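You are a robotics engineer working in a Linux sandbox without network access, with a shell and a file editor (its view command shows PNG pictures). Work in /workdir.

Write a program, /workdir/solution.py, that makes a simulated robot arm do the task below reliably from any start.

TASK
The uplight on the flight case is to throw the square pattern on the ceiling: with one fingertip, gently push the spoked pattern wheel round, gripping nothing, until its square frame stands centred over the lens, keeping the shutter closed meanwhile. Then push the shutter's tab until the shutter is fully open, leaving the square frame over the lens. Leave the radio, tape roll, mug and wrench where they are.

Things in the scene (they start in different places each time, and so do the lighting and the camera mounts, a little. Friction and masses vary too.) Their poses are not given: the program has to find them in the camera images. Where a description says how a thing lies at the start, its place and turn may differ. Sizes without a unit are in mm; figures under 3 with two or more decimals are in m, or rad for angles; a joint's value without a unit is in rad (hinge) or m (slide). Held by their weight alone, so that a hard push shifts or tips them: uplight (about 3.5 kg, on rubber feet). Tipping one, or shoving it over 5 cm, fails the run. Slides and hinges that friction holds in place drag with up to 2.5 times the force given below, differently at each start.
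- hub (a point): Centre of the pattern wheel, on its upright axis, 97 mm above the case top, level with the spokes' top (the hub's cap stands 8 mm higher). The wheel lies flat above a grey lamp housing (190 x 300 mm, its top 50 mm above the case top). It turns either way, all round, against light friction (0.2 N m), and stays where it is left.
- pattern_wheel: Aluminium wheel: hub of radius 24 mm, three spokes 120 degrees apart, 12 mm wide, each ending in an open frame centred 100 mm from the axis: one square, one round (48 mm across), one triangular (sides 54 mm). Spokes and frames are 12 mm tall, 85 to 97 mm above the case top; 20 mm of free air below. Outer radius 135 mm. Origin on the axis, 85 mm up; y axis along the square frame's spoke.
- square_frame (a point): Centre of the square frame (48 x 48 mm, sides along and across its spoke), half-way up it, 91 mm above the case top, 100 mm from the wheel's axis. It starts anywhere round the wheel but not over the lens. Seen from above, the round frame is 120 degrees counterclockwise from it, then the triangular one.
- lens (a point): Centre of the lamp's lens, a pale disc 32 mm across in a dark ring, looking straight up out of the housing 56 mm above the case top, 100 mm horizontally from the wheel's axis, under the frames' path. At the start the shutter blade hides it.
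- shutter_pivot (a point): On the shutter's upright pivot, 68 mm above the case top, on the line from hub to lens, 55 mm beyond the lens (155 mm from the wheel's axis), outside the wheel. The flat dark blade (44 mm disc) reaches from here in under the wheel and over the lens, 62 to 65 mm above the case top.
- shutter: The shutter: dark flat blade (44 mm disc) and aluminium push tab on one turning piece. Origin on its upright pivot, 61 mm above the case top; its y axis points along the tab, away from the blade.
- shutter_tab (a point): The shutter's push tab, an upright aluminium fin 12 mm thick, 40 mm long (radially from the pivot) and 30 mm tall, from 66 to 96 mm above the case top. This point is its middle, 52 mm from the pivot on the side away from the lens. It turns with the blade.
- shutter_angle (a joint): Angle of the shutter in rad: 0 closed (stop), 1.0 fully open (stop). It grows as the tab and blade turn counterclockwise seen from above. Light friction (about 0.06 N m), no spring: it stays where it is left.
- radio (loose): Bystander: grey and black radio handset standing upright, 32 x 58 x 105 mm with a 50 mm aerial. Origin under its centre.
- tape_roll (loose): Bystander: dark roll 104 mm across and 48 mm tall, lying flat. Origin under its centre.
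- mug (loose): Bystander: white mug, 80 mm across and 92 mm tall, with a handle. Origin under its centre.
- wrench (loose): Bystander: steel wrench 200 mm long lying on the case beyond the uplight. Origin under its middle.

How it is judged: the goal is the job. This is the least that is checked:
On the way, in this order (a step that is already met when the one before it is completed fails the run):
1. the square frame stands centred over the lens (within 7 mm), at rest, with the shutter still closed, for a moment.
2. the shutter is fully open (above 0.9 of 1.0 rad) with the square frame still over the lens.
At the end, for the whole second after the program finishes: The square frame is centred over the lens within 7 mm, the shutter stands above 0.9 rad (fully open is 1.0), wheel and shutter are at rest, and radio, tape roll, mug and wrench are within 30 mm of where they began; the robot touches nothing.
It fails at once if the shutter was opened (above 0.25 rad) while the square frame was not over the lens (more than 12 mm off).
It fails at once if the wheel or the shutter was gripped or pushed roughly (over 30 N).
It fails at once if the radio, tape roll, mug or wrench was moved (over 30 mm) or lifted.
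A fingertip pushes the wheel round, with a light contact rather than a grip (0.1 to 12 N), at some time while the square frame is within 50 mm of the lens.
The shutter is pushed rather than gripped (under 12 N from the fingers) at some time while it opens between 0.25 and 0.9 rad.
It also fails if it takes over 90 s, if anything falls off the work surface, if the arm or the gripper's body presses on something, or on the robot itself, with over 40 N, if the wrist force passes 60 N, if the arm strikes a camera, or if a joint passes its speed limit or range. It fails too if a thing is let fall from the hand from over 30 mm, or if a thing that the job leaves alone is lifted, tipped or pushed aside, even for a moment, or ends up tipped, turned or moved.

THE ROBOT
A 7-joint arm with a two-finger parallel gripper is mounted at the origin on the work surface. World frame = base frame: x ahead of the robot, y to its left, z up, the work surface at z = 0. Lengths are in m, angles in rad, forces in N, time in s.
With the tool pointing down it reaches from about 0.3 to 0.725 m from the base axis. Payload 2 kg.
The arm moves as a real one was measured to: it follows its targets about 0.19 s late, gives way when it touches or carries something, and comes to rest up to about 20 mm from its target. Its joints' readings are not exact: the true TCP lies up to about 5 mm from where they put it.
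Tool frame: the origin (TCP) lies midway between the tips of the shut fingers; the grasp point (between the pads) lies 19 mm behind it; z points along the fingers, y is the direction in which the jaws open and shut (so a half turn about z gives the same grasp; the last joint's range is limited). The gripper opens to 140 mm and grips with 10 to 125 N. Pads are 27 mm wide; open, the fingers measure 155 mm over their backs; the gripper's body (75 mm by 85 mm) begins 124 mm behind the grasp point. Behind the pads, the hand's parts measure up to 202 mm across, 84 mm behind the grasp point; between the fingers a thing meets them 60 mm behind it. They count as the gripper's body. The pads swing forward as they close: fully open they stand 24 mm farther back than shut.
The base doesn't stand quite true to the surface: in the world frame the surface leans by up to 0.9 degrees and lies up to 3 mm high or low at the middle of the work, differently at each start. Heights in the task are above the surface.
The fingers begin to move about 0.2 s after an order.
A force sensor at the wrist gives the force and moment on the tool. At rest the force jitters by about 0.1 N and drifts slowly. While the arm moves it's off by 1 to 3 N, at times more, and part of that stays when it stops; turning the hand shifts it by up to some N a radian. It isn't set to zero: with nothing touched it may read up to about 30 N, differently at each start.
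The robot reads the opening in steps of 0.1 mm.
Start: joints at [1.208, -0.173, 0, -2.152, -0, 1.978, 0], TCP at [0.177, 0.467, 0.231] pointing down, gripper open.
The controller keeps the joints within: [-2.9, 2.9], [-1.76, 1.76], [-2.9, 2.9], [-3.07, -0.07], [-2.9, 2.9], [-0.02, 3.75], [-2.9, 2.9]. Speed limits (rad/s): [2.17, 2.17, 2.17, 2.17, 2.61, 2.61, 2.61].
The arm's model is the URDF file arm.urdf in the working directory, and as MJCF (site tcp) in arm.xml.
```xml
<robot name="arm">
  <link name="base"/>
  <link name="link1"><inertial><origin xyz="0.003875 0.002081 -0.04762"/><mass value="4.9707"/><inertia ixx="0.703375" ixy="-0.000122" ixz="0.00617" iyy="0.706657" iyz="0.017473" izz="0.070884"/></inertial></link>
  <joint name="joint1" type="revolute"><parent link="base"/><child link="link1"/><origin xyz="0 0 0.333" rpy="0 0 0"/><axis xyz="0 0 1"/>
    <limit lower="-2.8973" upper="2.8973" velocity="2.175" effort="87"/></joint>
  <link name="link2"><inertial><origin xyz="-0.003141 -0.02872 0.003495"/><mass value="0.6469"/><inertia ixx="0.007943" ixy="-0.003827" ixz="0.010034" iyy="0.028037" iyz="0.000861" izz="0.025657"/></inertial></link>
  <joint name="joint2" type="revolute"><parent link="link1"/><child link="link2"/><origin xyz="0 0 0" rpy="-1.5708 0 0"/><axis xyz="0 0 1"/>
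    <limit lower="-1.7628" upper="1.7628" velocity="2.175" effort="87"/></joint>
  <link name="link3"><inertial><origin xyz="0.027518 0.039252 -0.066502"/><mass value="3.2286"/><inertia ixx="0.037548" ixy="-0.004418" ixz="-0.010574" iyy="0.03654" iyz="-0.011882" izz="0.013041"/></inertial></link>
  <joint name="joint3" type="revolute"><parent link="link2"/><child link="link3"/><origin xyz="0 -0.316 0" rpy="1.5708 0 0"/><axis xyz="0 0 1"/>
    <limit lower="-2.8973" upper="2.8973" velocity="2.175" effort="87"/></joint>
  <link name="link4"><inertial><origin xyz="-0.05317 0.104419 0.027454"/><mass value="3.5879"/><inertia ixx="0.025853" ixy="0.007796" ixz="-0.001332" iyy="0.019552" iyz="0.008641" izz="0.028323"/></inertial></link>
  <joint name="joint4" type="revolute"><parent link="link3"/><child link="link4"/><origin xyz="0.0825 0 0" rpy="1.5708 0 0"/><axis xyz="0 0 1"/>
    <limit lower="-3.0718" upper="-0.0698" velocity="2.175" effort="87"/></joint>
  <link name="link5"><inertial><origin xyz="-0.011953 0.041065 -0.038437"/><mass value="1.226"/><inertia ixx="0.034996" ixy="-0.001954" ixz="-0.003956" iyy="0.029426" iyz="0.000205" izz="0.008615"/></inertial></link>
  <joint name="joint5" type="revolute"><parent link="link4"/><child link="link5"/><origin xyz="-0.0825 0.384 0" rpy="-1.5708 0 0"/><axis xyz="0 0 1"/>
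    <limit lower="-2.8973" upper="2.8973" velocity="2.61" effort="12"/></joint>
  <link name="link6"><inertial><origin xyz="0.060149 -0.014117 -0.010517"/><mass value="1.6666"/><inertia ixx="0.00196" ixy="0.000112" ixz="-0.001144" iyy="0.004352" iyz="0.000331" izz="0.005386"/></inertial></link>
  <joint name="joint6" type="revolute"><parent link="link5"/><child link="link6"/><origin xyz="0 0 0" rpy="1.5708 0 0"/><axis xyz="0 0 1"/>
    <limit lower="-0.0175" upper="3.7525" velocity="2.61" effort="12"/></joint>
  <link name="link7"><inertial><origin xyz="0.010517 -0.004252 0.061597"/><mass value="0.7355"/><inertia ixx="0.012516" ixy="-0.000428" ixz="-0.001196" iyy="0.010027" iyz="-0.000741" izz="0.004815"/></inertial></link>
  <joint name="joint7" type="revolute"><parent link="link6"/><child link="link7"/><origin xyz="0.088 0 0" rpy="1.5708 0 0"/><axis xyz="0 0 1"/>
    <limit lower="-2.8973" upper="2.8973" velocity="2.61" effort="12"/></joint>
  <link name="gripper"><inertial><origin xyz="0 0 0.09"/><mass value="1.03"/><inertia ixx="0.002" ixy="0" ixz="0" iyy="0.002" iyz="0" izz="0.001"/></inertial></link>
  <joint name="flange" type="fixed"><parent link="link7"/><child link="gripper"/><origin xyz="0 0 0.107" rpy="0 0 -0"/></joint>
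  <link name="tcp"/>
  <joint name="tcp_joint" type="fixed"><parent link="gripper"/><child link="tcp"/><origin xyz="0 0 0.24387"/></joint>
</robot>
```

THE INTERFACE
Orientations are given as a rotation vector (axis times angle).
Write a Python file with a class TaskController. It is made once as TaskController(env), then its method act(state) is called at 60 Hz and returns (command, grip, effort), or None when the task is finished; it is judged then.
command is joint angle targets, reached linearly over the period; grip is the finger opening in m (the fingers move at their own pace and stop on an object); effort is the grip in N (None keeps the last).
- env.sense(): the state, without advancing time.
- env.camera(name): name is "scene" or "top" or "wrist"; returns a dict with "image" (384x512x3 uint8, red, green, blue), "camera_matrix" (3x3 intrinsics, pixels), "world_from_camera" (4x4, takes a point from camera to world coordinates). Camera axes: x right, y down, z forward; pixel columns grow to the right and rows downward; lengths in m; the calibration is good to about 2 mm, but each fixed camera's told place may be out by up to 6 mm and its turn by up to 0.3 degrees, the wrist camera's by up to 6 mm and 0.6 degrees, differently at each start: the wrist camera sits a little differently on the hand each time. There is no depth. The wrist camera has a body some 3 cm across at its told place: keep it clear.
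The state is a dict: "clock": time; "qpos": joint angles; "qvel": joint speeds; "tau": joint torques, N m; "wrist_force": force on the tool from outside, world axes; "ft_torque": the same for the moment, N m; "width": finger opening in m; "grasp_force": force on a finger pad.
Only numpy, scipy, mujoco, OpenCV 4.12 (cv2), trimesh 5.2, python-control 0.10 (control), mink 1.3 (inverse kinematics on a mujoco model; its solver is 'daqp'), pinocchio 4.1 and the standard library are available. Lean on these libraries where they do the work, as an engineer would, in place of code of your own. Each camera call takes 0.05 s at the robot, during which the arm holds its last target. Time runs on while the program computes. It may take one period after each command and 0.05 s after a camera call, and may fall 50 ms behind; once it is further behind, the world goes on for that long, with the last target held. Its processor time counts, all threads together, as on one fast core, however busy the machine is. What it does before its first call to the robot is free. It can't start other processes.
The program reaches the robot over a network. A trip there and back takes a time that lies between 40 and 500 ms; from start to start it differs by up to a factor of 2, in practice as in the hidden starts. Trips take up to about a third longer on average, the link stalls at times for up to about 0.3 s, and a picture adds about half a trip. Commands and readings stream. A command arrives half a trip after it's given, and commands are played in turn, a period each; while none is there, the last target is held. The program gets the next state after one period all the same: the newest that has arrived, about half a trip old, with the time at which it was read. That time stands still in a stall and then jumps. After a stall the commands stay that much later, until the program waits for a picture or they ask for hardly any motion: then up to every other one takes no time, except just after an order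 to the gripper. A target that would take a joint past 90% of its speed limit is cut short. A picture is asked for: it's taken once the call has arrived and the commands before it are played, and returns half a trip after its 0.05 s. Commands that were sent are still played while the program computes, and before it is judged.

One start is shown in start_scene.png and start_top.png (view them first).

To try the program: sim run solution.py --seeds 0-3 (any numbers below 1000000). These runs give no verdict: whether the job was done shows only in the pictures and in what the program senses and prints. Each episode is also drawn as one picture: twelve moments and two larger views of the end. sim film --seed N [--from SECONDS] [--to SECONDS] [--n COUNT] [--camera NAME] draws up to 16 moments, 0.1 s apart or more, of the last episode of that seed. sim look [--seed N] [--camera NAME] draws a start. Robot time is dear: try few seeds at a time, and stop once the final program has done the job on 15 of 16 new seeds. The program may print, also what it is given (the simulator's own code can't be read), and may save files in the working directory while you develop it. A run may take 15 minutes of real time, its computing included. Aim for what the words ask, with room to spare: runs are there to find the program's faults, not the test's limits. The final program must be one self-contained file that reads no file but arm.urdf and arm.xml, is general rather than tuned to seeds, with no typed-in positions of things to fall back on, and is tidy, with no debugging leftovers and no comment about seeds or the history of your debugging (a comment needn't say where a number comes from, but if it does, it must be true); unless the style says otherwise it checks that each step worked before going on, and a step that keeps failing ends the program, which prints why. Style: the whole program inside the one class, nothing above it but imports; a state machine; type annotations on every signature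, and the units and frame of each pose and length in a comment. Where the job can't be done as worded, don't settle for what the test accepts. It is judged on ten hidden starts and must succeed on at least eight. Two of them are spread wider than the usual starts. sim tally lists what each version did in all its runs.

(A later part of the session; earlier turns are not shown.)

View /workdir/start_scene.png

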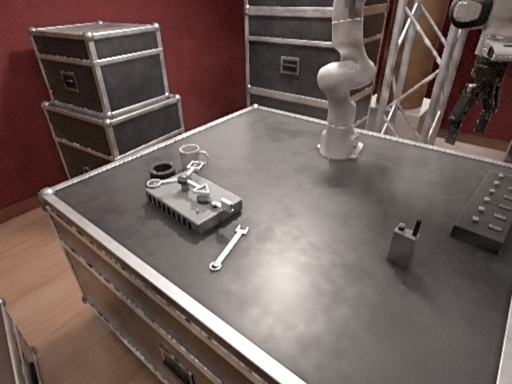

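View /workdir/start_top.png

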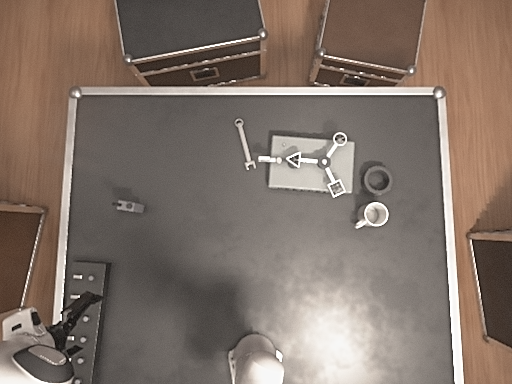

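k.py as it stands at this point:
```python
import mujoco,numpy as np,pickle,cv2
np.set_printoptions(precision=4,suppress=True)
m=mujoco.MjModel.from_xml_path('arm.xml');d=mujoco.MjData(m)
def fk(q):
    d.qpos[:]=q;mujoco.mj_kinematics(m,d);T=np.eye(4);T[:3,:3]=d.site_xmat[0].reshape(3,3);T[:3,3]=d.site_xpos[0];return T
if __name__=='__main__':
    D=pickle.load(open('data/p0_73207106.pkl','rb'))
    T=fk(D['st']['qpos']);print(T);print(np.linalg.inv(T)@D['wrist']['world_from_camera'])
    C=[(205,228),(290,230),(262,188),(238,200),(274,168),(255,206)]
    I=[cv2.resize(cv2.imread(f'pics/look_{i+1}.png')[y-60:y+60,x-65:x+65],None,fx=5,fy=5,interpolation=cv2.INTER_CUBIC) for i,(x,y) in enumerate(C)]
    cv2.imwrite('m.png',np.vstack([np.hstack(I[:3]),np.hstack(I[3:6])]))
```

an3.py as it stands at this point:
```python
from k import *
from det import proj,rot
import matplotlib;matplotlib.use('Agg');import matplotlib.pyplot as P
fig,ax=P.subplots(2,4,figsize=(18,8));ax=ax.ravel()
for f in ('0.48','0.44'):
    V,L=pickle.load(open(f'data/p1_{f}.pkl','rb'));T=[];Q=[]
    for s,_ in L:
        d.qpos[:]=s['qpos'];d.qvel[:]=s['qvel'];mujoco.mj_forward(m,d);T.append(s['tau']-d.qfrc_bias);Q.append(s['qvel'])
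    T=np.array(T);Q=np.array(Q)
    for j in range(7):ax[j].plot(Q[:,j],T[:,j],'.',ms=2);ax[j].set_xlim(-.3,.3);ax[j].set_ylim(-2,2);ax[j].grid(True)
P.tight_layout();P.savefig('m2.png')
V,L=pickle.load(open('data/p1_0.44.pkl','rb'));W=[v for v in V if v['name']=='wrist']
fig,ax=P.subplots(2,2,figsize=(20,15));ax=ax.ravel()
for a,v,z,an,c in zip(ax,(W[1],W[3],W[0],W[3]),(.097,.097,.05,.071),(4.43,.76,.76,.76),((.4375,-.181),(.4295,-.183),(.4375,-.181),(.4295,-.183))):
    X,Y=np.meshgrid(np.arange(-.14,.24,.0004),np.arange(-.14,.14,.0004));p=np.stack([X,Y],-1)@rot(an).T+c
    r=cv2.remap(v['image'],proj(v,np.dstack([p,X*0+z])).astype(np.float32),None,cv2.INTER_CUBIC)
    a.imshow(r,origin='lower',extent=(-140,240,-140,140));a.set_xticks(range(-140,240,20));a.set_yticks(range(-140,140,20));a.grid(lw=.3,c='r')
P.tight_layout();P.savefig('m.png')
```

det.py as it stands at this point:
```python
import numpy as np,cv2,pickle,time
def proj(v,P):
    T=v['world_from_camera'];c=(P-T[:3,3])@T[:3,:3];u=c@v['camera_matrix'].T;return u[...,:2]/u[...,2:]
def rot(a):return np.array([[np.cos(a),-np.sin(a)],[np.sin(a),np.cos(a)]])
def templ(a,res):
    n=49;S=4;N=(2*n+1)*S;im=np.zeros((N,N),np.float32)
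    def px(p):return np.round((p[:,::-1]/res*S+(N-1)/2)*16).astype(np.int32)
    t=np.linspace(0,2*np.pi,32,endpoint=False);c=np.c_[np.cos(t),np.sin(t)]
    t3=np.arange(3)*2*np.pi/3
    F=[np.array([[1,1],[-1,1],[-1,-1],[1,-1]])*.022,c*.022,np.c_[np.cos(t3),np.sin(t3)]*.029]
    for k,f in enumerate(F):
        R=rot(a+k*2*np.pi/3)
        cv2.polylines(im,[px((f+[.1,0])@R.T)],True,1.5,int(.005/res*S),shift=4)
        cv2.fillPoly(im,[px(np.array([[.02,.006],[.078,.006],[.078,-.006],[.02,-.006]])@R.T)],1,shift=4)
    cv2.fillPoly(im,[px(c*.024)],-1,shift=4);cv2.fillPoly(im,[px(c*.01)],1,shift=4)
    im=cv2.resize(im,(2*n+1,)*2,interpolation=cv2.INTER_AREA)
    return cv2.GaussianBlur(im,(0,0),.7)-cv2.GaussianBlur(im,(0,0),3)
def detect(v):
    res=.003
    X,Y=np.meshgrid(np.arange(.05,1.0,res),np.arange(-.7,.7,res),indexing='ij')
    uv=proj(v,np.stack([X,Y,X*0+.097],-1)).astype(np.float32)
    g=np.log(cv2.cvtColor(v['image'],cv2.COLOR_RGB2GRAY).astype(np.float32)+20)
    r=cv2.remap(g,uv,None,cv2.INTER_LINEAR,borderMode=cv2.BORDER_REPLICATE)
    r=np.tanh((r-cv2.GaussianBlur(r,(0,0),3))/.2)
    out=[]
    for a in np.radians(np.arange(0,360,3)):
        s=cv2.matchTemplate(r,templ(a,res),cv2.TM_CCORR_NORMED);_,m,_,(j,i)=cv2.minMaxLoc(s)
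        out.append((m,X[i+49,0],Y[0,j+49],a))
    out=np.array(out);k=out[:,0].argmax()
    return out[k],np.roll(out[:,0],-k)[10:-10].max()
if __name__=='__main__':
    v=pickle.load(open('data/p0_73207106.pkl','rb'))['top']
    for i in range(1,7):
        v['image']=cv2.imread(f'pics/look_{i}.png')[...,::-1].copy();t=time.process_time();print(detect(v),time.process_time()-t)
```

```bash
cd /workdir; cat > solution.py <<'E'
from collections import deque
from typing import Any, Callable, Generator, NamedTuple, Optional

import cv2
import mink
import mujoco
import numpy as np
from scipy.ndimage import map_coordinates
from scipy.optimize import least_squares


class TaskController:
    """Turns the uplight's square frame over the lens, then opens the shutter.

    The top camera finds the uplight and the wrist camera measures it. The jaws stay shut and
    the back of one fingertip does the pushing. Every push is checked in a new wrist picture.

    States: LOCATE -> CALIBRATE -> INSPECT <-> (TURN_WHEEL | OPEN_SHUTTER), ending in DONE or,
    from any state, in GIVE_UP. A state is a generator: it yields once per control period and
    returns the name of the next state.

    Units are m, rad, N and s. Coordinates are in the world (base) frame unless said otherwise,
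    and angles run counterclockwise from world x, seen from above.
    pose: [x, y, z, yaw] of the TCP, pointing down; yaw is the heading of the tool's x axis.
    lamp: [x, y, z] of the hub, then the headings of the square frame and of the lens from the
          hub, then the shutter's angle from closed.
    view: what env.camera returns, with "shade", the logarithm of its brightness, added.
    """

    class Failure(Exception):
        """A step that cannot be completed."""

    class Lever(NamedTuple):
        """Something that the fingertip pushes round an upright axis."""

        axis: np.ndarray  # m, world: the point of the axis level with the fingertip
        along: float  # m, from the axis to the TCP, along the lever
        behind: float  # m, from the lever's centre line to the TCP when they touch
        sense: float  # +1 to push counterclockwise, -1 clockwise
        twist: float  # rad, tool yaw less the lever's heading; a multiple of pi
        drag: float  # N m, the least friction that resists the push

    PERIOD = 1 / 60  # s
    LAST_PUSH_TIME = 72.0  # s, no push is begun later than this
    MAX_PUSHES = {"TURN_WHEEL": 4, "OPEN_SHUTTER": 3}

    # The uplight.
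    WHEEL, LENS, SHUTTER = 3, 4, 5  # places of the angles in a lamp
    HUB_HEIGHT = 0.097  # m above the case top
    FRAME_RADIUS = 0.100  # m, hub to a frame's centre and to the lens
    PIVOT_RADIUS = 0.155  # m, hub to the shutter's pivot
    # Widest place of the square, round and triangular frame: m along and across its spoke.
    FRAME_SIDES = ((0.100, 0.024), (0.100, 0.024), (0.085, 0.029))
    TAB_SIDE = (0.054, 0.006)  # m along and across the tab, from the pivot
    WHEEL_DRAG, SHUTTER_DRAG = 0.2, 0.06  # N m
    SHUTTER_STOP = 1.0  # rad
    OPEN_ENOUGH = 0.95  # rad
    STILL_CLOSED = 0.15  # rad
    CENTRED = 0.003  # m, square frame to lens, before the shutter may be opened
    STILL_CENTRED = 0.005  # m, the same once it is open

    # The moves.
    VIEW_HEIGHT = 0.22  # m, world z of the TCP for travel and pictures, above the radio's aerial
    PUSH_DEPTH = 0.019  # m, TCP below the hub while pushing
    FINGER_THICKNESS = 0.007  # m, TCP to the back of a fingertip, along tool y
    RUN_UP = 0.016  # m, gap between fingertip and lever on the way down
    REACH = (0.30, 0.735)  # m, TCP from the base axis while pushing
    VIEW_REACH = (0.32, 0.70)  # m, the same for pictures
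    MAX_TWIST = 2.65  # rad, tool yaw less the TCP's bearing from the base
    FORCE_LIMIT = 14.0  # N, change in wrist force that stops a guarded move

    # The arm as springs and dampers in the joints and at the flange, with joint friction.
    JOINT_SPRING = np.diag([40.0, 30, 50, 25, 35, 25, 10])  # N m / rad
    JOINT_DAMPER = np.diag([4.0, 6, 5, 5, 3, 2, 1])  # N m s / rad
    FLANGE_SPRING = np.diag([400.0] * 3 + [15.0] * 3)  # N / m, N m / rad
    FLANGE_DAMPER = np.diag([37.0] * 3 + [2.0] * 3)  # N s / m, N m s / rad
    JOINT_FRICTION = np.array([0.85, 0.95, 0.0, 0.85, 0.0, 0.7, 0.5])  # N m; 3 and 5 stay put
    JOINT_BIAS = np.array([-0.5, -1.0, 0.0, 1.1, 0.0, 0.0, 0.0])  # N m
    MAX_JOINT_SPEED = 1.8  # rad / s

    def __init__(self, env: Any) -> None:
        self.env = env
        self.model = mujoco.MjModel.from_xml_path("arm.xml")
        self.data = mujoco.MjData(self.model)
        self.ik = mink.Configuration(self.model)
        self.tool_task = mink.FrameTask("tcp", "site", position_cost=1.0, orientation_cost=0.3)
        self.elbow_task = mink.PostureTask(self.model, cost=np.array([0, 0, 0.1, 0, 0, 0, 0]))
        self.elbow_task.set_target(np.zeros(7))
        self.limits = [mink.ConfigurationLimit(self.model)]
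        self.outlines = self._make_outlines()
        self.templates = [(a, self._make_template(a)) for a in np.radians(np.arange(0, 360, 3))]

        self.sensed: dict = {}
        self.pose = np.zeros(4)  # the pose asked for
        self.trail: deque = deque(maxlen=60)  # m, world: the latest TCP positions asked for
        self.trim = np.zeros(3)  # m, world: correction that keeps the TCP on its path
        self.load = np.zeros(3)  # N, world: force that the fingertip is meant to exert
        self.joint_speed = np.zeros(7)  # rad / s, asked for
        self.command = np.zeros(7)  # rad
        self.view: dict = {}  # the latest wrist view
        self.tool_from_camera = np.eye(4)  # m, the wrist camera's told place in the tool frame
        self.lamp = np.zeros(6)
        self.sightings: list = []  # (tool yaw, the hub as that wrist view placed it)
        self.shortfall = {1.0: 0.0, -1.0: 0.0}  # rad, by sense: how far the wheel trails its push
        self.expected: Optional[tuple] = None  # (sense, wheel heading) after a completed push
        self.pushes = dict.fromkeys(self.MAX_PUSHES, 0)

        self.states = {
            "LOCATE": self._locate,
            "CALIBRATE": self._calibrate,
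            "INSPECT": self._inspect,
            "TURN_WHEEL": self._turn_wheel,
            "OPEN_SHUTTER": self._open_shutter,
            "GIVE_UP": self._give_up,
        }
        self.state = "LOCATE"
        self.steps = self.states[self.state]()

    def act(self, state: dict) -> Optional[tuple]:
        self.sensed = state
        while self.state != "DONE":
            try:
                next(self.steps)
                return self.command.copy(), 0.0, 20.0
            except StopIteration as end:
                self.state = end.value
            except self.Failure as failure:
                print(f"Giving up in {self.state}: {failure}")
                self.state = "GIVE_UP"
            if self.state != "DONE":
                self.steps = self.states[self.state]()
        return None

    # ------------------------------------------------------------------ states

    def _locate(self) -> Generator[None, None, str]:
        """Finds the uplight roughly in the top camera."""
        self.command = np.array(self.sensed["qpos"])
        self.ik.update(self.command)
        self.pose = self._measured_pose()
        mount = self.env.camera("wrist")["world_from_camera"]
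        self.tool_from_camera = np.linalg.inv(self._measured_tool()) @ mount
        self._solve_joints(self.pose)
        for _ in range(3):
            view = self._picture("top")
            hub, wheel, match = self._find_wheel(view, np.array([0.525, 0.0]), (0.35, 0.60))
            self.lamp, contrast = self._scan_angle(
                view, np.r_[hub, self.HUB_HEIGHT, wheel, 0.0, 0.0], self.LENS,
                np.radians(np.arange(0, 360, 1.5)), ("housing", "blade", "pivot", "tab"))
            if match > 0.25 and contrast > 0.15:
                return "CALIBRATE"
            yield from self._hold(0.2)
        raise self.Failure("the top camera does not show the uplight")

    def _calibrate(self) -> Generator[None, None, str]:
        """Measures the uplight from a first yaw; a second will reveal the camera's offset."""
        yield from self._survey()
        return "INSPECT"

    def _inspect(self) -> Generator[None, None, str]:
        """Measures wheel and shutter, and decides what is left to do."""
        yield from self._survey()
        if self.expected is not None:
            sense, heading = self.expected
            trails = sense * self._wrap(heading - self.lamp[self.WHEEL])
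            if abs(trails) < 0.12:
                self.shortfall[sense] = trails
            self.expected = None

        off = abs(self._wrap(self.lamp[self.LENS] - self.lamp[self.WHEEL])) * self.FRAME_RADIUS
        shutter = self.lamp[self.SHUTTER]
        status = f"square frame {off * 1000:.1f} mm from the lens, shutter at {shutter:.2f} rad"
        print(f"{self.sensed['clock']:.1f} s: {status}")
        closed = shutter < self.STILL_CLOSED
        if off > (self.CENTRED if closed else self.STILL_CENTRED):
            if not closed:
                raise self.Failure(f"the wheel must not be turned with the shutter open: {status}")
            step = "TURN_WHEEL"
        elif shutter < self.OPEN_ENOUGH:
            step = "OPEN_SHUTTER"
        else:
            return "DONE"
        if self.pushes[step] >= self.MAX_PUSHES[step]:
            raise self.Failure(f"{step} keeps failing: {status}")
        if self.sensed["clock"] > self.LAST_PUSH_TIME:
            raise self.Failure(f"no time is left for {step}: {status}")
        self.pushes[step] += 1
        return step

    def _turn_wheel(self) -> Generator[None, None, str]:
        """Pushes a frame round to just short of its goal, then nudges it the rest of the way."""
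        lever, start, goal = self._plan_wheel_push()
        goal += lever.sense * self.shortfall[lever.sense]
        asked = start - lever.sense * self.RUN_UP / lever.along
        free = yield from self._land(self._lever_pose(lever, asked))
        step = goal - asked - lever.sense * 0.004 / lever.along
        for _ in range(7):
            if not free:
                break
            free = yield from self._sweep(lever, asked, asked + step)
            asked += step
            reached = self._lever_heading(lever)
            left = lever.sense * self._wrap(goal - reached)
            if left * lever.along < 0.0008:
                self.expected = (lever.sense, self.lamp[self.WHEEL] + reached - start)
                break
            step = lever.sense * min(0.85 * left, 0.12)
        yield from self._withdraw(lever, asked)
        return "INSPECT"

    def _open_shutter(self) -> Generator[None, None, str]:
        """Pushes the tab round until the fingertip is held up by the shutter's stop."""
        lever, start, goal = self._plan_shutter_push()
        asked = start - lever.sense * self.RUN_UP / lever.along
        free = yield from self._land(self._lever_pose(lever, asked))
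        step = left = goal - asked
        for _ in range(6):
            if not free:
                break
            free = yield from self._sweep(lever, asked, asked + step)
            asked += step
            before, left = left, self._wrap(goal - self._lever_heading(lever))
            if left < 0.08 and before - left < 0.4 * step:
                break
            step = np.clip(left + 0.05, 0.07, 0.2)
        yield from self._withdraw(lever, asked)
        return "INSPECT"

    def _give_up(self) -> Generator[None, None, str]:
        """Leaves the hand clear of everything."""
        yield from self._rise()
        return "DONE"

    # ---------------------------------------------------------------- planning

    def _plan_wheel_push(self) -> tuple:
        """Chooses frame, direction and wrist turn; returns the lever, its heading and its goal.

        Where no frame stays within reach all the way, the goal is as far as one does.
        """
        axis = self.lamp[:3] - [0, 0, self.PUSH_DEPTH]
        options = []
        for sense in (1.0, -1.0):
            turn = sense * (self.lamp[self.LENS] - self.lamp[self.WHEEL]) % (2 * np.pi)
            for frame, (along, across) in enumerate(self.FRAME_SIDES):
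                start = self._wrap(self.lamp[self.WHEEL] + frame * 2 * np.pi / 3)
                progress = np.linspace(-self.RUN_UP / along, turn, 40)
                for twist in np.pi * np.arange(-2, 3):
                    lever = self.Lever(axis, along, across + self.FINGER_THICKNESS, sense, twist,
                                       self.WHEEL_DRAG)
                    path = np.array([self._lever_pose(lever, start + sense * p) for p in progress])
                    count = int(np.cumprod(self._reachable(path, self.REACH)).sum())
                    if count == 0 or progress[count - 1] < min(turn, 0.3):
                        continue
                    done = progress[count - 1]
                    lens = axis[:2] + self.FRAME_RADIUS * self._unit(self.lamp[self.LENS])
                    over_blade = np.linalg.norm(path[:count, :2] - lens, axis=1).min() < 0.025
                    cost = (turn + 0.3 * frame + 0.7 * over_blade
                            + (3.0 + turn - done) * (done < turn))
                    options.append((cost, lever, start, start + sense * done))
        if not options:
            raise self.Failure("no frame of the wheel is within reach")
        return min(options, key=lambda option: option[0])[1:]

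    def _plan_shutter_push(self) -> tuple:
        """Returns the tab as a lever, its heading and its heading at the open stop."""
        lens = self.lamp[self.LENS]
        axis = self.lamp[:3] + np.r_[self.PIVOT_RADIUS * self._unit(lens), -self.PUSH_DEPTH]
        midway = lens + self.SHUTTER_STOP / 2
        twist = np.pi * np.round((np.arctan2(axis[1], axis[0]) - midway) / np.pi)
        along, across = self.TAB_SIDE
        lever = self.Lever(axis, along, across + self.FINGER_THICKNESS, 1.0, twist,
                           self.SHUTTER_DRAG)
        return lever, lens + self.lamp[self.SHUTTER], lens + self.SHUTTER_STOP

    def _plan_view(self, shun_yaw: Optional[float]) -> np.ndarray:
        """A nearby pose that shows wheel and shutter, with its yaw far from shun_yaw if given."""
        points = self._place(self.lamp, ("wheel", "pivot", "tab"))[0][::6]
        weights = np.where(np.linalg.norm(points - self.lamp[:3], axis=1) > 0.14, 1.0, 0.3)
        middle = self.lamp[:2] + 0.05 * self._unit(self.lamp[self.LENS])
        shifts = np.mgrid[-6:7, -6:7].reshape(2, -1).T * 0.02  # m, the camera from the middle
        options = []
        for yaw in np.arctan2(middle[1], middle[0]) + np.linspace(-2.4, 2.4, 25):
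            camera = self._tool(np.array([0, 0, self.VIEW_HEIGHT, yaw])) @ self.tool_from_camera
            places = middle + shifts - camera[:2, 3]
            poses = np.c_[places, np.tile([self.VIEW_HEIGHT, yaw], (len(places), 1))]
            pixels = self._project({**self.view, "world_from_camera": camera},
                                   points - np.pad(places, ((0, 0), (0, 1)))[:, None])
            cost = (~self._in_sight(pixels, 20.0) @ weights + 10 * np.linalg.norm(shifts, axis=1)
                    + 0.5 * abs(yaw - self.pose[3]))
            if shun_yaw is not None:
                cost += 20 * max(0.0, 1.8 - abs(self._wrap(yaw - shun_yaw)))
            cost[~self._reachable(poses, self.VIEW_REACH)] = np.inf
            options.append((cost.min(), poses[cost.argmin()]))
        cost, pose = min(options, key=lambda option: option[0])
        if np.isinf(cost):
            raise self.Failure("the uplight is out of reach")
        return pose

    def _reachable(self, poses: np.ndarray, reach: tuple) -> np.ndarray:
        radius = np.linalg.norm(poses[:, :2], axis=1)
        twist = poses[:, 3] - np.arctan2(poses[:, 1], poses[:, 0])
        return (reach[0] < radius) & (radius < reach[1]) & (np.abs(twist) < self.MAX_TWIST)

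    def _lever_pose(self, lever: Lever, heading: float) -> np.ndarray:
        """The pose that lays the back of one fingertip against the lever at this heading."""
        offset = self._turn(np.array([lever.along, -lever.sense * lever.behind]), heading)
        return np.r_[lever.axis[:2] + offset, lever.axis[2], heading + lever.twist]

    def _lever_heading(self, lever: Lever) -> float:
        """The lever's heading if it touches the fingertip where the joint readings put that."""
        x, y = self._measured_pose()[:2] - lever.axis[:2]
        return np.arctan2(y, x) + lever.sense * np.arcsin(min(1.0, lever.behind / np.hypot(x, y)))

    # ------------------------------------------------------------------- moves

    def _land(self, pose: np.ndarray) -> Generator[None, None, bool]:
        """Lowers the fingertip onto a pose from above; tells whether it arrived unhindered."""
        yield from self._travel(np.r_[pose[:2], self.VIEW_HEIGHT, pose[3]], 0.25)
        yield from self._travel(pose + [0, 0, self.PUSH_DEPTH + 0.02, 0], 0.12)
        free = yield from self._travel(pose, 0.035, guarded=True)
        yield from self._settle()
        miss = np.linalg.norm(self._measured_pose()[:3] - pose[:3])
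        if miss > 0.012:
            print(f"The fingertip stopped {miss * 1000:.0f} mm from where the push begins")
            return False
        return free

    def _sweep(self, lever: Lever, start: float, end: float) -> Generator[None, None, bool]:
        """Pushes the lever between two headings; tells whether the force stayed low."""
        def arc(share: float) -> np.ndarray:
            return self._lever_pose(lever, start + share * (end - start))

        duration = 0.5 + abs(end - start) / 0.4
        free = yield from self._follow(arc, duration, guarded=True, lever=lever)
        yield from self._settle()
        return free

    def _withdraw(self, lever: Lever, asked: float) -> Generator[None, None, None]:
        """Backs off a lever that was being pushed to the heading asked, and rises."""
        if self.load.any():
            self.load = np.zeros(3)
            heading = asked + self._wrap(self._lever_heading(lever) - asked)
            clear = self._lever_pose(lever, heading - lever.sense * 0.012 / lever.along)
            yield from self._travel(clear, 0.04)
        yield from self._rise()

    def _rise(self) -> Generator[None, None, None]:
        yield from self._travel(np.r_[self.pose[:2], self.VIEW_HEIGHT, self.pose[3]], 0.12)

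    def _travel(self, goal: np.ndarray, speed: float,
                guarded: bool = False) -> Generator[None, None, bool]:
        """Moves to a pose, curving round the base, at a mean speed (m/s) of at most this."""
        start, end = (np.r_[np.hypot(p[0], p[1]), np.arctan2(p[1], p[0]), p[2:]]
                      for p in (self.pose, goal))

        def path(share: float) -> np.ndarray:
            radius, bearing, z, yaw = start + share * (end - start)
            return np.r_[radius * self._unit(bearing), z, yaw]

        _, swing, _, turn = end - start
        duration = max(0.6, np.linalg.norm(goal[:3] - self.pose[:3]) / speed + 0.2,
                       abs(swing) / 0.6, abs(turn - swing) / 1.0)
        return (yield from self._follow(path, duration, guarded))

    def _follow(self, path: Callable[[float], np.ndarray], duration: float, guarded: bool,
                lever: Optional[Lever] = None) -> Generator[None, None, bool]:
        """Runs smoothly through the poses path(0..1); if guarded, a high force stops it."""
        force = np.array(self.sensed["wrist_force"])
        for phase in np.linspace(0, np.pi, int(duration / self.PERIOD) + 1)[1:]:
            if guarded and np.linalg.norm(self.sensed["wrist_force"] - force) > self.FORCE_LIMIT:
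                print("A move was stopped by the force on the hand")
                self.joint_speed = np.zeros(7)
                return False
            self.pose = path((1 - np.cos(phase)) / 2)
            if lever is not None:
                ahead = self._unit(self.pose[3] - lever.twist + lever.sense * np.pi / 2)
                self.load += 0.1 * (np.r_[ahead * lever.drag / lever.along, 0.0] - self.load)
            self._trim_path()
            self._drive()
            yield
        return True

    def _hold(self, duration: float) -> Generator[None, None, None]:
        for _ in range(round(duration / self.PERIOD)):
            self._drive()
            yield

    def _settle(self) -> Generator[None, None, None]:
        """Waits for rest and takes a wrist view, which comes only once all commands are played."""
        for _ in range(8):
            yield from self._hold(0.3)
            self.view = self._picture("wrist")
            self.sensed = self.env.sense()
            if np.abs(self.sensed["qvel"]).max() < 0.01:
                return
        raise self.Failure("the arm does not come to rest")

    # ------------------------------------------------------------- arm control

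    def _trim_path(self) -> None:
        """Integrates the TCP's distance from its recent path, which the link's delay leaves be."""
        self.trail.append(self.pose[:3])
        errors = np.array(self.trail) - self._measured_pose()[:3]
        error = errors[np.linalg.norm(errors, axis=1).argmin()]
        self.trim += 0.7 * self.PERIOD * np.clip(error, -0.005, 0.005)
        self.trim = np.clip(self.trim, -0.012, 0.012)

    def _drive(self) -> None:
        """Sets the command: the pose's joint angles, led by the give that the motion causes."""
        before = self.ik.q
        joints = self._solve_joints(self.pose + np.r_[self.trim, 0.0])
        speed = (joints - before) / self.PERIOD
        acceleration = np.clip((speed - self.joint_speed) / self.PERIOD, -3.0, 3.0)
        self.joint_speed = speed

        self.data.qpos[:] = joints
        mujoco.mj_forward(self.model, self.data)
        flange, tip, inertial = np.zeros((6, 7)), np.zeros((3, 7)), np.zeros(7)
        mujoco.mj_jacBody(self.model, self.data, flange[:3], flange[3:],
                          self.model.body("gripper").id)
        mujoco.mj_jacSite(self.model, self.data, tip, None, self.model.site("tcp").id)
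        mujoco.mj_mulM(self.model, self.data, inertial, acceleration)
        spring = self.JOINT_SPRING + flange.T @ self.FLANGE_SPRING @ flange
        damper = self.JOINT_DAMPER + flange.T @ self.FLANGE_DAMPER @ flange
        friction = self.JOINT_FRICTION * np.tanh(speed / (0.001 + 0.05 * np.abs(speed[:6]).max()))
        torque = inertial + damper @ speed + friction + self.JOINT_BIAS + tip.T @ self.load
        step = self.MAX_JOINT_SPEED * self.PERIOD
        target = joints + np.linalg.solve(spring, torque)
        self.command += np.clip(target - self.command, -step, step)

    def _solve_joints(self, pose: np.ndarray) -> np.ndarray:
        self.tool_task.set_target(mink.SE3.from_matrix(self._tool(pose)))
        for _ in range(3):
            change = mink.solve_ik(self.ik, [self.tool_task, self.elbow_task], 1.0, "daqp",
                                   damping=1e-4, limits=self.limits)
            self.ik.integrate_inplace(change, 1.0)
        return self.ik.q

    def _measured_tool(self) -> np.ndarray:
        """World-from-tool transform by the joint readings."""
        self.data.qpos[:] = self.sensed["qpos"]
        mujoco.mj_kinematics(self.model, self.data)
        site = self.data.site("tcp")
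        return np.vstack([np.c_[site.xmat.reshape(3, 3), site.xpos], [0, 0, 0, 1]])

    def _measured_pose(self) -> np.ndarray:
        tool = self._measured_tool()
        return np.r_[tool[:3, 3], np.arctan2(tool[1, 0], tool[0, 0])]

    # ------------------------------------------------------------------ vision

    def _survey(self) -> Generator[None, None, None]:
        """Moves to a viewpoint and updates the lamp from there, trying others if it must."""
        shun_yaw = self.sightings[0][0] if len(self.sightings) == 1 else None
        for _ in range(3):
            yield from self._travel(self._plan_view(shun_yaw), 0.25)
            yield from self._settle()
            lamp = self._measure(self.view)
            if lamp is not None:
                self.sightings.append((self._measured_pose()[3], lamp[:3]))
                self.lamp = np.r_[self._fuse_hub(), lamp[3:]]
                return
            shun_yaw = self.pose[3]
        raise self.Failure("the wrist camera does not show wheel and shutter clearly")

    def _fuse_hub(self) -> np.ndarray:
        """The hub from all sightings, rid of the camera's offset, which turns with the hand."""
        rows = [np.c_[np.eye(2), self._turn(np.eye(2), yaw).T] for yaw, _ in self.sightings]
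        hubs = np.array([hub for _, hub in self.sightings])
        small_offset = 0.05 * np.eye(4)[2:]
        solution = np.linalg.lstsq(np.vstack(rows + [small_offset]),
                                   np.r_[hubs[:, :2].ravel(), 0, 0], rcond=None)[0]
        # The camera's height on the hand and the case top's height are about equally uncertain.
        return np.r_[solution[:2], (hubs[:, 2].mean() + self.HUB_HEIGHT) / 2]

    def _measure(self, view: dict) -> Optional[np.ndarray]:
        """The lamp as one wrist view shows it, or None if its outlines do not fit the picture."""
        hub, wheel, _ = self._find_wheel(view, self.lamp[:2], (0.036, 0.036))
        lamp = np.r_[hub, self.HUB_HEIGHT, wheel, self.lamp[self.LENS:]]
        lamp = self._fit_edges(view, lamp, ("wheel",))
        touched = self.pushes["OPEN_SHUTTER"] > 0
        lamp, _ = self._scan_angle(view, lamp, self.LENS,
                                   lamp[self.LENS] + np.linspace(-0.15, 0.15, 41),
                                   ("housing", "pivot") + (() if touched else ("tab",)))
        lamp, _ = self._scan_angle(view, lamp, self.SHUTTER, np.linspace(-0.1, 1.1, 61),
                                   ("tab", "blade"))
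        lamp = self._fit_edges(view, lamp, ("wheel", "pivot", "tab"))
        for part in ("wheel", "pivot", "tab"):
            shifts, strengths = self._find_edges(view, *self._place(lamp, (part,)), 0.003)
            if np.mean((np.abs(shifts) < 0.0015) & (strengths > 0.2)) < 0.4:
                return None
        return lamp

    def _find_wheel(self, view: dict, centre: np.ndarray, span: tuple) -> tuple:
        """Matches the wheel within span (m, x and y) of a centre; returns hub, heading, score."""
        margin = self.TEMPLATE_CELLS * self.CELL
        xs, ys = (np.arange(c - s - margin, c + s + margin, self.CELL)
                  for c, s in zip(centre, span))
        plane = np.stack(np.meshgrid(xs, ys, [self.HUB_HEIGHT]), axis=-1)[:, :, 0]
        pixels_per_cell = (self.CELL * view["camera_matrix"][0, 0]
                           / (view["world_from_camera"][2, 3] - self.HUB_HEIGHT))
        smooth = cv2.GaussianBlur(view["shade"], (0, 0), 0.35 * pixels_per_cell)
        plan = self._sample({**view, "shade": smooth}, plane)
        plan = np.tanh((plan - cv2.GaussianBlur(plan, (0, 0), 3)) / 0.15)
        matches = []
        for heading, template in self.templates:
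            _, score, _, (i, j) = cv2.minMaxLoc(
                cv2.matchTemplate(plan, template, cv2.TM_CCORR_NORMED))
            matches.append((np.array([xs[i], ys[j]]) + margin, heading, score))
        return max(matches, key=lambda match: match[2])

    def _scan_angle(self, view: dict, lamp: np.ndarray, index: int, angles: np.ndarray,
                    parts: tuple) -> tuple:
        """Tries angles for lamp[index]; returns the lamp with most contrast round the parts."""
        options = []
        for angle in angles:
            trial = lamp.copy()
            trial[index] = angle
            contrasts = []
            for part in parts:
                points, normals = self._place(trial, (part,))
                bright, dark = self._sample(view, np.array([points - 0.003 * normals,
                                                            points + 0.003 * normals]))
                contrasts.append(np.tanh((bright - dark) / 0.15).mean())
            options.append((trial, np.mean(contrasts)))
        return max(options, key=lambda option: option[1])

    def _fit_edges(self, view: dict, lamp: np.ndarray, parts: tuple) -> np.ndarray:
        """Refines a lamp until the parts' outlines lie on the wrist view's edges."""
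        def misfit(trial: np.ndarray) -> np.ndarray:
            gaps = np.sum((self._place(trial, parts)[0] - eye) * planes, axis=1)
            return np.r_[strengths * gaps, 1e-3 * (trial - lamp)]

        eye = view["world_from_camera"][:3, 3]
        for search in (0.005, 0.003, 0.002):
            points, normals = self._place(lamp, parts)
            shifts, strengths = self._find_edges(view, points, normals, search)
            # An edge in the picture puts its outline point on a plane through the camera.
            rays = points + shifts[:, None] * normals - eye
            planes = np.cross(rays, np.cross(normals, [0, 0, 1.0]))
            planes /= np.linalg.norm(planes, axis=1, keepdims=True)
            lamp = least_squares(misfit, lamp, loss="cauchy", f_scale=search / 4,
                                 x_scale=[1, 1, 3, 10, 10, 20], max_nfev=12).x
        return lamp

    def _find_edges(self, view: dict, points: np.ndarray, normals: np.ndarray,
                    search: float) -> tuple:
        """Distance (m) along each normal to the steepest darkening, and its strength (0..1)."""
        step = 0.00025  # m
        shifts = np.arange(-search - 2 * step, search + 2.5 * step, step)
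        shades = self._sample(view, points[:, None] + shifts[:, None] * normals[:, None])
        falls = shades[:, :-4] - shades[:, 4:]
        seen = self._in_sight(self._project(view, points), 4.0)
        return shifts[2:-2][falls.argmax(axis=1)], seen * np.clip(falls.max(axis=1) / 0.1, 0, 1)

    def _picture(self, camera: str) -> dict:
        view = dict(self.env.camera(camera))
        grey = cv2.cvtColor(view["image"], cv2.COLOR_RGB2GRAY)
        view["shade"] = np.log(grey.astype(np.float32) + 20)
        return view

    def _sample(self, view: dict, points: np.ndarray) -> np.ndarray:
        """The view's shade at world points."""
        pixels = self._project(view, points)
        return map_coordinates(view["shade"], [pixels[..., 1], pixels[..., 0]], order=1,
                               mode="nearest")

    @staticmethod
    def _project(view: dict, points: np.ndarray) -> np.ndarray:
        """Pixels (column, row) of world points."""
        camera = view["world_from_camera"]
        rays = (points - camera[:3, 3]) @ camera[:3, :3] @ view["camera_matrix"].T
        return rays[..., :2] / rays[..., 2:]

    @staticmethod
    def _in_sight(pixels: np.ndarray, margin: float) -> np.ndarray:
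        """Whether wrist pixels are a margin inside the picture and clear of the shut fingers."""
        column, row = pixels[..., 0], pixels[..., 1]
        bottom = np.minimum(384, 205 + 0.7 * np.abs(column - 288))
        return (np.abs(column - 256) < 256 - margin) & (margin < row) & (row < bottom - margin)

    # ----------------------------------------------------- model of the uplight

    CELL = 0.003  # m, side of a cell of the wheel's templates
    TEMPLATE_CELLS = 49  # cells from a template's middle to its border

    def _make_outlines(self) -> dict:
        """Top edges of each part, in its own frame: x along the spoke or towards the tab.

        A row holds a point (m, z above the hub) and the level normal towards its darker side.
        """
        frames = [
            (self._box(0.076, 0.124, 0.024, 0.0), self._box(0.0805, 0.1195, 0.0195, 0.0)),
            (self._circle(0.1, 0.024, 0.0), self._circle(0.1, 0.020, 0.0)),
            tuple(self._polygon([0.1, 0] + radius * self._ring(3), 0.0)
                  for radius in (0.035, 0.027)),
        ]
        dark = np.array([1, 1, 1, -1, -1])
        wheel = [self._circle(0.0, 0.024, 0.0) * dark, self._circle(0.0, 0.009, 0.008)]
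        for index, (outer, inner) in enumerate(frames):
            spoke = self._box(0.026, 0.074, 0.006, 0.0)
            rows = np.vstack([outer, inner * dark, spoke[np.abs(spoke[:, 4]) > 0.5]])
            wheel.append(self._turn_outline(rows, index * 2 * np.pi / 3))
        return {
            "wheel": np.vstack(wheel),
            "housing": self._box(-0.112, 0.185, 0.094, -0.048)[::3],
            "pivot": self._circle(0.0, 0.0105, -0.024),
            "blade": self._circle(-0.055, 0.022, -0.032) * dark,
            "tab": self._box(0.032, 0.072, 0.006, -0.001),
        }

    def _make_template(self, heading: float) -> np.ndarray:
        """Local contrast of the wheel seen from above; columns run along x and rows along y."""
        def cells(points: np.ndarray) -> list:
            return [np.round(points / self.CELL * fine + (len(image) - 1) / 2).astype(np.int32)]

        fine, size = 5, 2 * self.TEMPLATE_CELLS + 1
        image = np.zeros((size * fine, size * fine), np.float32)
        square = np.array([[1, 1], [-1, 1], [-1, -1], [1, -1]])
        frames = (0.022 * square, 0.022 * self._ring(32), 0.031 * self._ring(3))
        for index, frame in enumerate(frames):
            angle = heading + index * 2 * np.pi / 3
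            cv2.fillPoly(image, cells(self._turn(square * [0.03, 0.006] + [0.048, 0], angle)), 1)
            cv2.polylines(image, cells(self._turn(frame + [0.1, 0], angle)), True, 1.5, 7)
        cv2.fillPoly(image, cells(0.024 * self._ring(32)), -1)
        cv2.fillPoly(image, cells(0.009 * self._ring(32)), 1)
        image = cv2.resize(image, (size, size), interpolation=cv2.INTER_AREA)
        return cv2.GaussianBlur(image, (0, 0), 0.7) - cv2.GaussianBlur(image, (0, 0), 3)

    def _place(self, lamp: np.ndarray, parts: tuple) -> tuple:
        """World points and normals of the parts' outlines."""
        placed = []
        for part in parts:
            origin = lamp[:3]
            heading = lamp[self.WHEEL if part == "wheel" else self.LENS]
            if part not in ("wheel", "housing"):
                origin = origin + np.r_[self.PIVOT_RADIUS * self._unit(heading), 0.0]
            if part in ("blade", "tab"):
                heading = heading + lamp[self.SHUTTER]
            placed.append(self._turn_outline(self.outlines[part], heading) + np.r_[origin, 0, 0])
        rows = np.vstack(placed)
        return rows[:, :3], np.c_[rows[:, 3:], np.zeros(len(rows))]

    def _turn_outline(self, rows: np.ndarray, angle: float) -> np.ndarray:
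        return np.c_[self._turn(rows[:, :2], angle), rows[:, 2], self._turn(rows[:, 3:], angle)]

    def _circle(self, x: float, radius: float, z: float) -> np.ndarray:
        normals = self._ring(32)
        return np.c_[[x, 0] + radius * normals, np.full(32, z), normals]

    def _box(self, near: float, far: float, half_width: float, z: float) -> np.ndarray:
        return self._polygon(np.array([[near, -half_width], [far, -half_width],
                                       [far, half_width], [near, half_width]]), z)

    @staticmethod
    def _polygon(corners: np.ndarray, z: float) -> np.ndarray:
        """Outline rows along the sides of a counterclockwise polygon."""
        rows = []
        for start, end in zip(corners, np.roll(corners, -1, axis=0)):
            length = np.linalg.norm(end - start)
            x, y = (end - start) / length
            rows += [[*point, z, y, -x]
                     for point in np.linspace(start, end, round(length / 0.003) + 1)[1:-1]]
        return np.array(rows)

    # ---------------------------------------------------------------- geometry

    @staticmethod
    def _tool(pose: np.ndarray) -> np.ndarray:
        """World-from-tool transform of a pose."""
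        c, s = np.cos(pose[3]), np.sin(pose[3])
        return np.array([[c, s, 0, pose[0]], [s, -c, 0, pose[1]], [0, 0, -1, pose[2]],
                         [0, 0, 0, 1]])

    @staticmethod
    def _turn(points: np.ndarray, angle: float) -> np.ndarray:
        c, s = np.cos(angle), np.sin(angle)
        return points @ np.array([[c, s], [-s, c]])

    @staticmethod
    def _ring(count: int) -> np.ndarray:
        angles = np.arange(count) * 2 * np.pi / count
        return np.c_[np.cos(angles), np.sin(angles)]

    @staticmethod
    def _unit(angle: float) -> np.ndarray:
        return np.array([np.cos(angle), np.sin(angle)])

    @staticmethod
    def _wrap(angle: float) -> float:
        return (angle + np.pi) % (2 * np.pi) - np.pi
E
python3 - <<'E'
s=open('/workdir/solution.py').read()
s=s.replace('''        mount = self.env.camera("wrist")["world_from_camera"]
''','''        self.view = self._picture("wrist")
        mount = self.view["world_from_camera"]
''')
open('/workdir/solution.py','w').write(s)
E
cat > off.py <<'E'
from k import *
import time
from solution import TaskController as T
def sh(v):
    v['shade']=np.log(cv2.cvtColor(v['image'],cv2.COLOR_RGB2GRAY).astype(np.float32)+20);return v
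def top(c,v):
    hub,w,mt=c._find_wheel(sh(v),np.array([.525,0]),(.35,.6))
    l,ct=c._scan_angle(v,np.r_[hub,.097,w,0,0],4,np.radians(np.arange(0,360,1.5)),("housing","blade","pivot","tab"))
    _,c2=c._scan_angle(v,l,4,l[4]+np.radians(np.arange(15,345,1.5)),("housing","blade","pivot","tab"))
    return l,round(mt,2),round(ct,2),round(c2,2)
def draw(c,v,l,S=2):
    im=cv2.resize(v['image'][...,::-1],None,fx=S,fy=S,interpolation=cv2.INTER_CUBIC)
    if l is not None:
        for u in c._project(v,c._place(l,tuple(c.outlines))[0]):cv2.circle(im,tuple(np.round(((u+.5)*S-.5)*8).astype(int)),6,(0,0,255),-1,cv2.LINE_AA,3)
    return im
def qual(c,v,l):
    o=[]
    for p in ('wheel','pivot','tab'):
        s,w=c._find_edges(v,*c._place(l,(p,)),.003);o+=[np.mean((abs(s)<.0015)&(w>.2))]
    return np.round(o,2)
if __name__=='__main__':
    c=T(None);R=[]
    for f in ('0.48','0.44'):
        V,L=pickle.load(open(f'data/p1_{f}.pkl','rb'));r=top(c,V[0]);print(r);c.lamp=r[0]
        for v in V:
            if v['name']=='wrist':
                t=time.process_time();l=c._measure(sh(v));print(l,l is not None and (l[3]-l[4],qual(c,v,l)),time.process_time()-t);R.append(draw(c,v,l))
    cv2.imwrite('m.png',np.vstack([np.hstack([R[0],R[3]]),np.hstack([R[4],R[7]])]))
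    v=V[0]
    for f in [f'pics/look_{i}.png' for i in range(1,7)]+['start_top.png']:
        v['image']=cv2.imread(f)[...,::-1].copy();print(top(c,v))
E
python3 off.py
```

View /workdir/m.png

```text
(array([0.481 , 0.138 , 0.097 , 4.3982, 2.1468, 0.    ]), 0.51, np.float32(0.77), np.float32(0.13))
[0.4951 0.1224 0.0985 4.3715 2.1418 0.0324] (np.float64(2.229694126987477), array([0.88, 0.69, 0.97])) 0.1743504170000001
None False 0.1677135460000001
None False 0.16684278300000033
None False 0.17323866699999968
(array([ 0.436 , -0.177 ,  0.097 ,  4.3982,  0.8378,  0.    ]), 0.45, np.float32(0.74), np.float32(0.19))
[ 0.4388 -0.1818  0.095   4.3799  0.8186  0.0528] (np.float64(3.561301901696236), array([0.89, 0.69, 1.  ])) 0.18123860999999986
[ 0.4386 -0.1807  0.0931  4.3808  0.8243  0.0318] (np.float64(3.5565430301625294), array([0.92, 0.56, 0.4 ])) 0.17214897499999982
[ 0.4316 -0.1781  0.0934  4.382   0.8216  0.0624] (np.float64(3.560414684454465), array([0.7 , 0.78, 0.93])) 0.16981900500000036
None False 0.1713711739999999
(array([0.481 , 0.12  , 0.097 , 4.3982, 2.1991, 0.    ]), 0.5, np.float32(0.75), np.float32(0.13))
(array([ 0.436 , -0.177 ,  0.097 ,  4.3982,  0.8378,  0.    ]), 0.45, np.float32(0.74), np.float32(0.22))
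(array([ 0.61  , -0.078 ,  0.097 ,  2.7227,  1.5184,  0.    ]), 0.48, np.float32(0.81), np.float32(0.22))
(array([0.559 , 0.    , 0.097 , 3.2463, 1.4399, 0.    ]), 0.5, np.float32(0.53), np.float32(0.17))
(array([ 0.712 , -0.123 ,  0.097 ,  3.0892,  2.1991,  0.    ]), 0.52, np.float32(0.85), np.float32(0.2))
(array([ 0.535 , -0.063 ,  0.097 ,  0.4189,  1.3875,  0.    ]), 0.54, np.float32(0.81), np.float32(0.14))
(array([ 0.7   , -0.267 ,  0.097 ,  3.5605,  1.5184,  0.    ]), 0.5, np.float32(0.71), np.float32(0.21))
```

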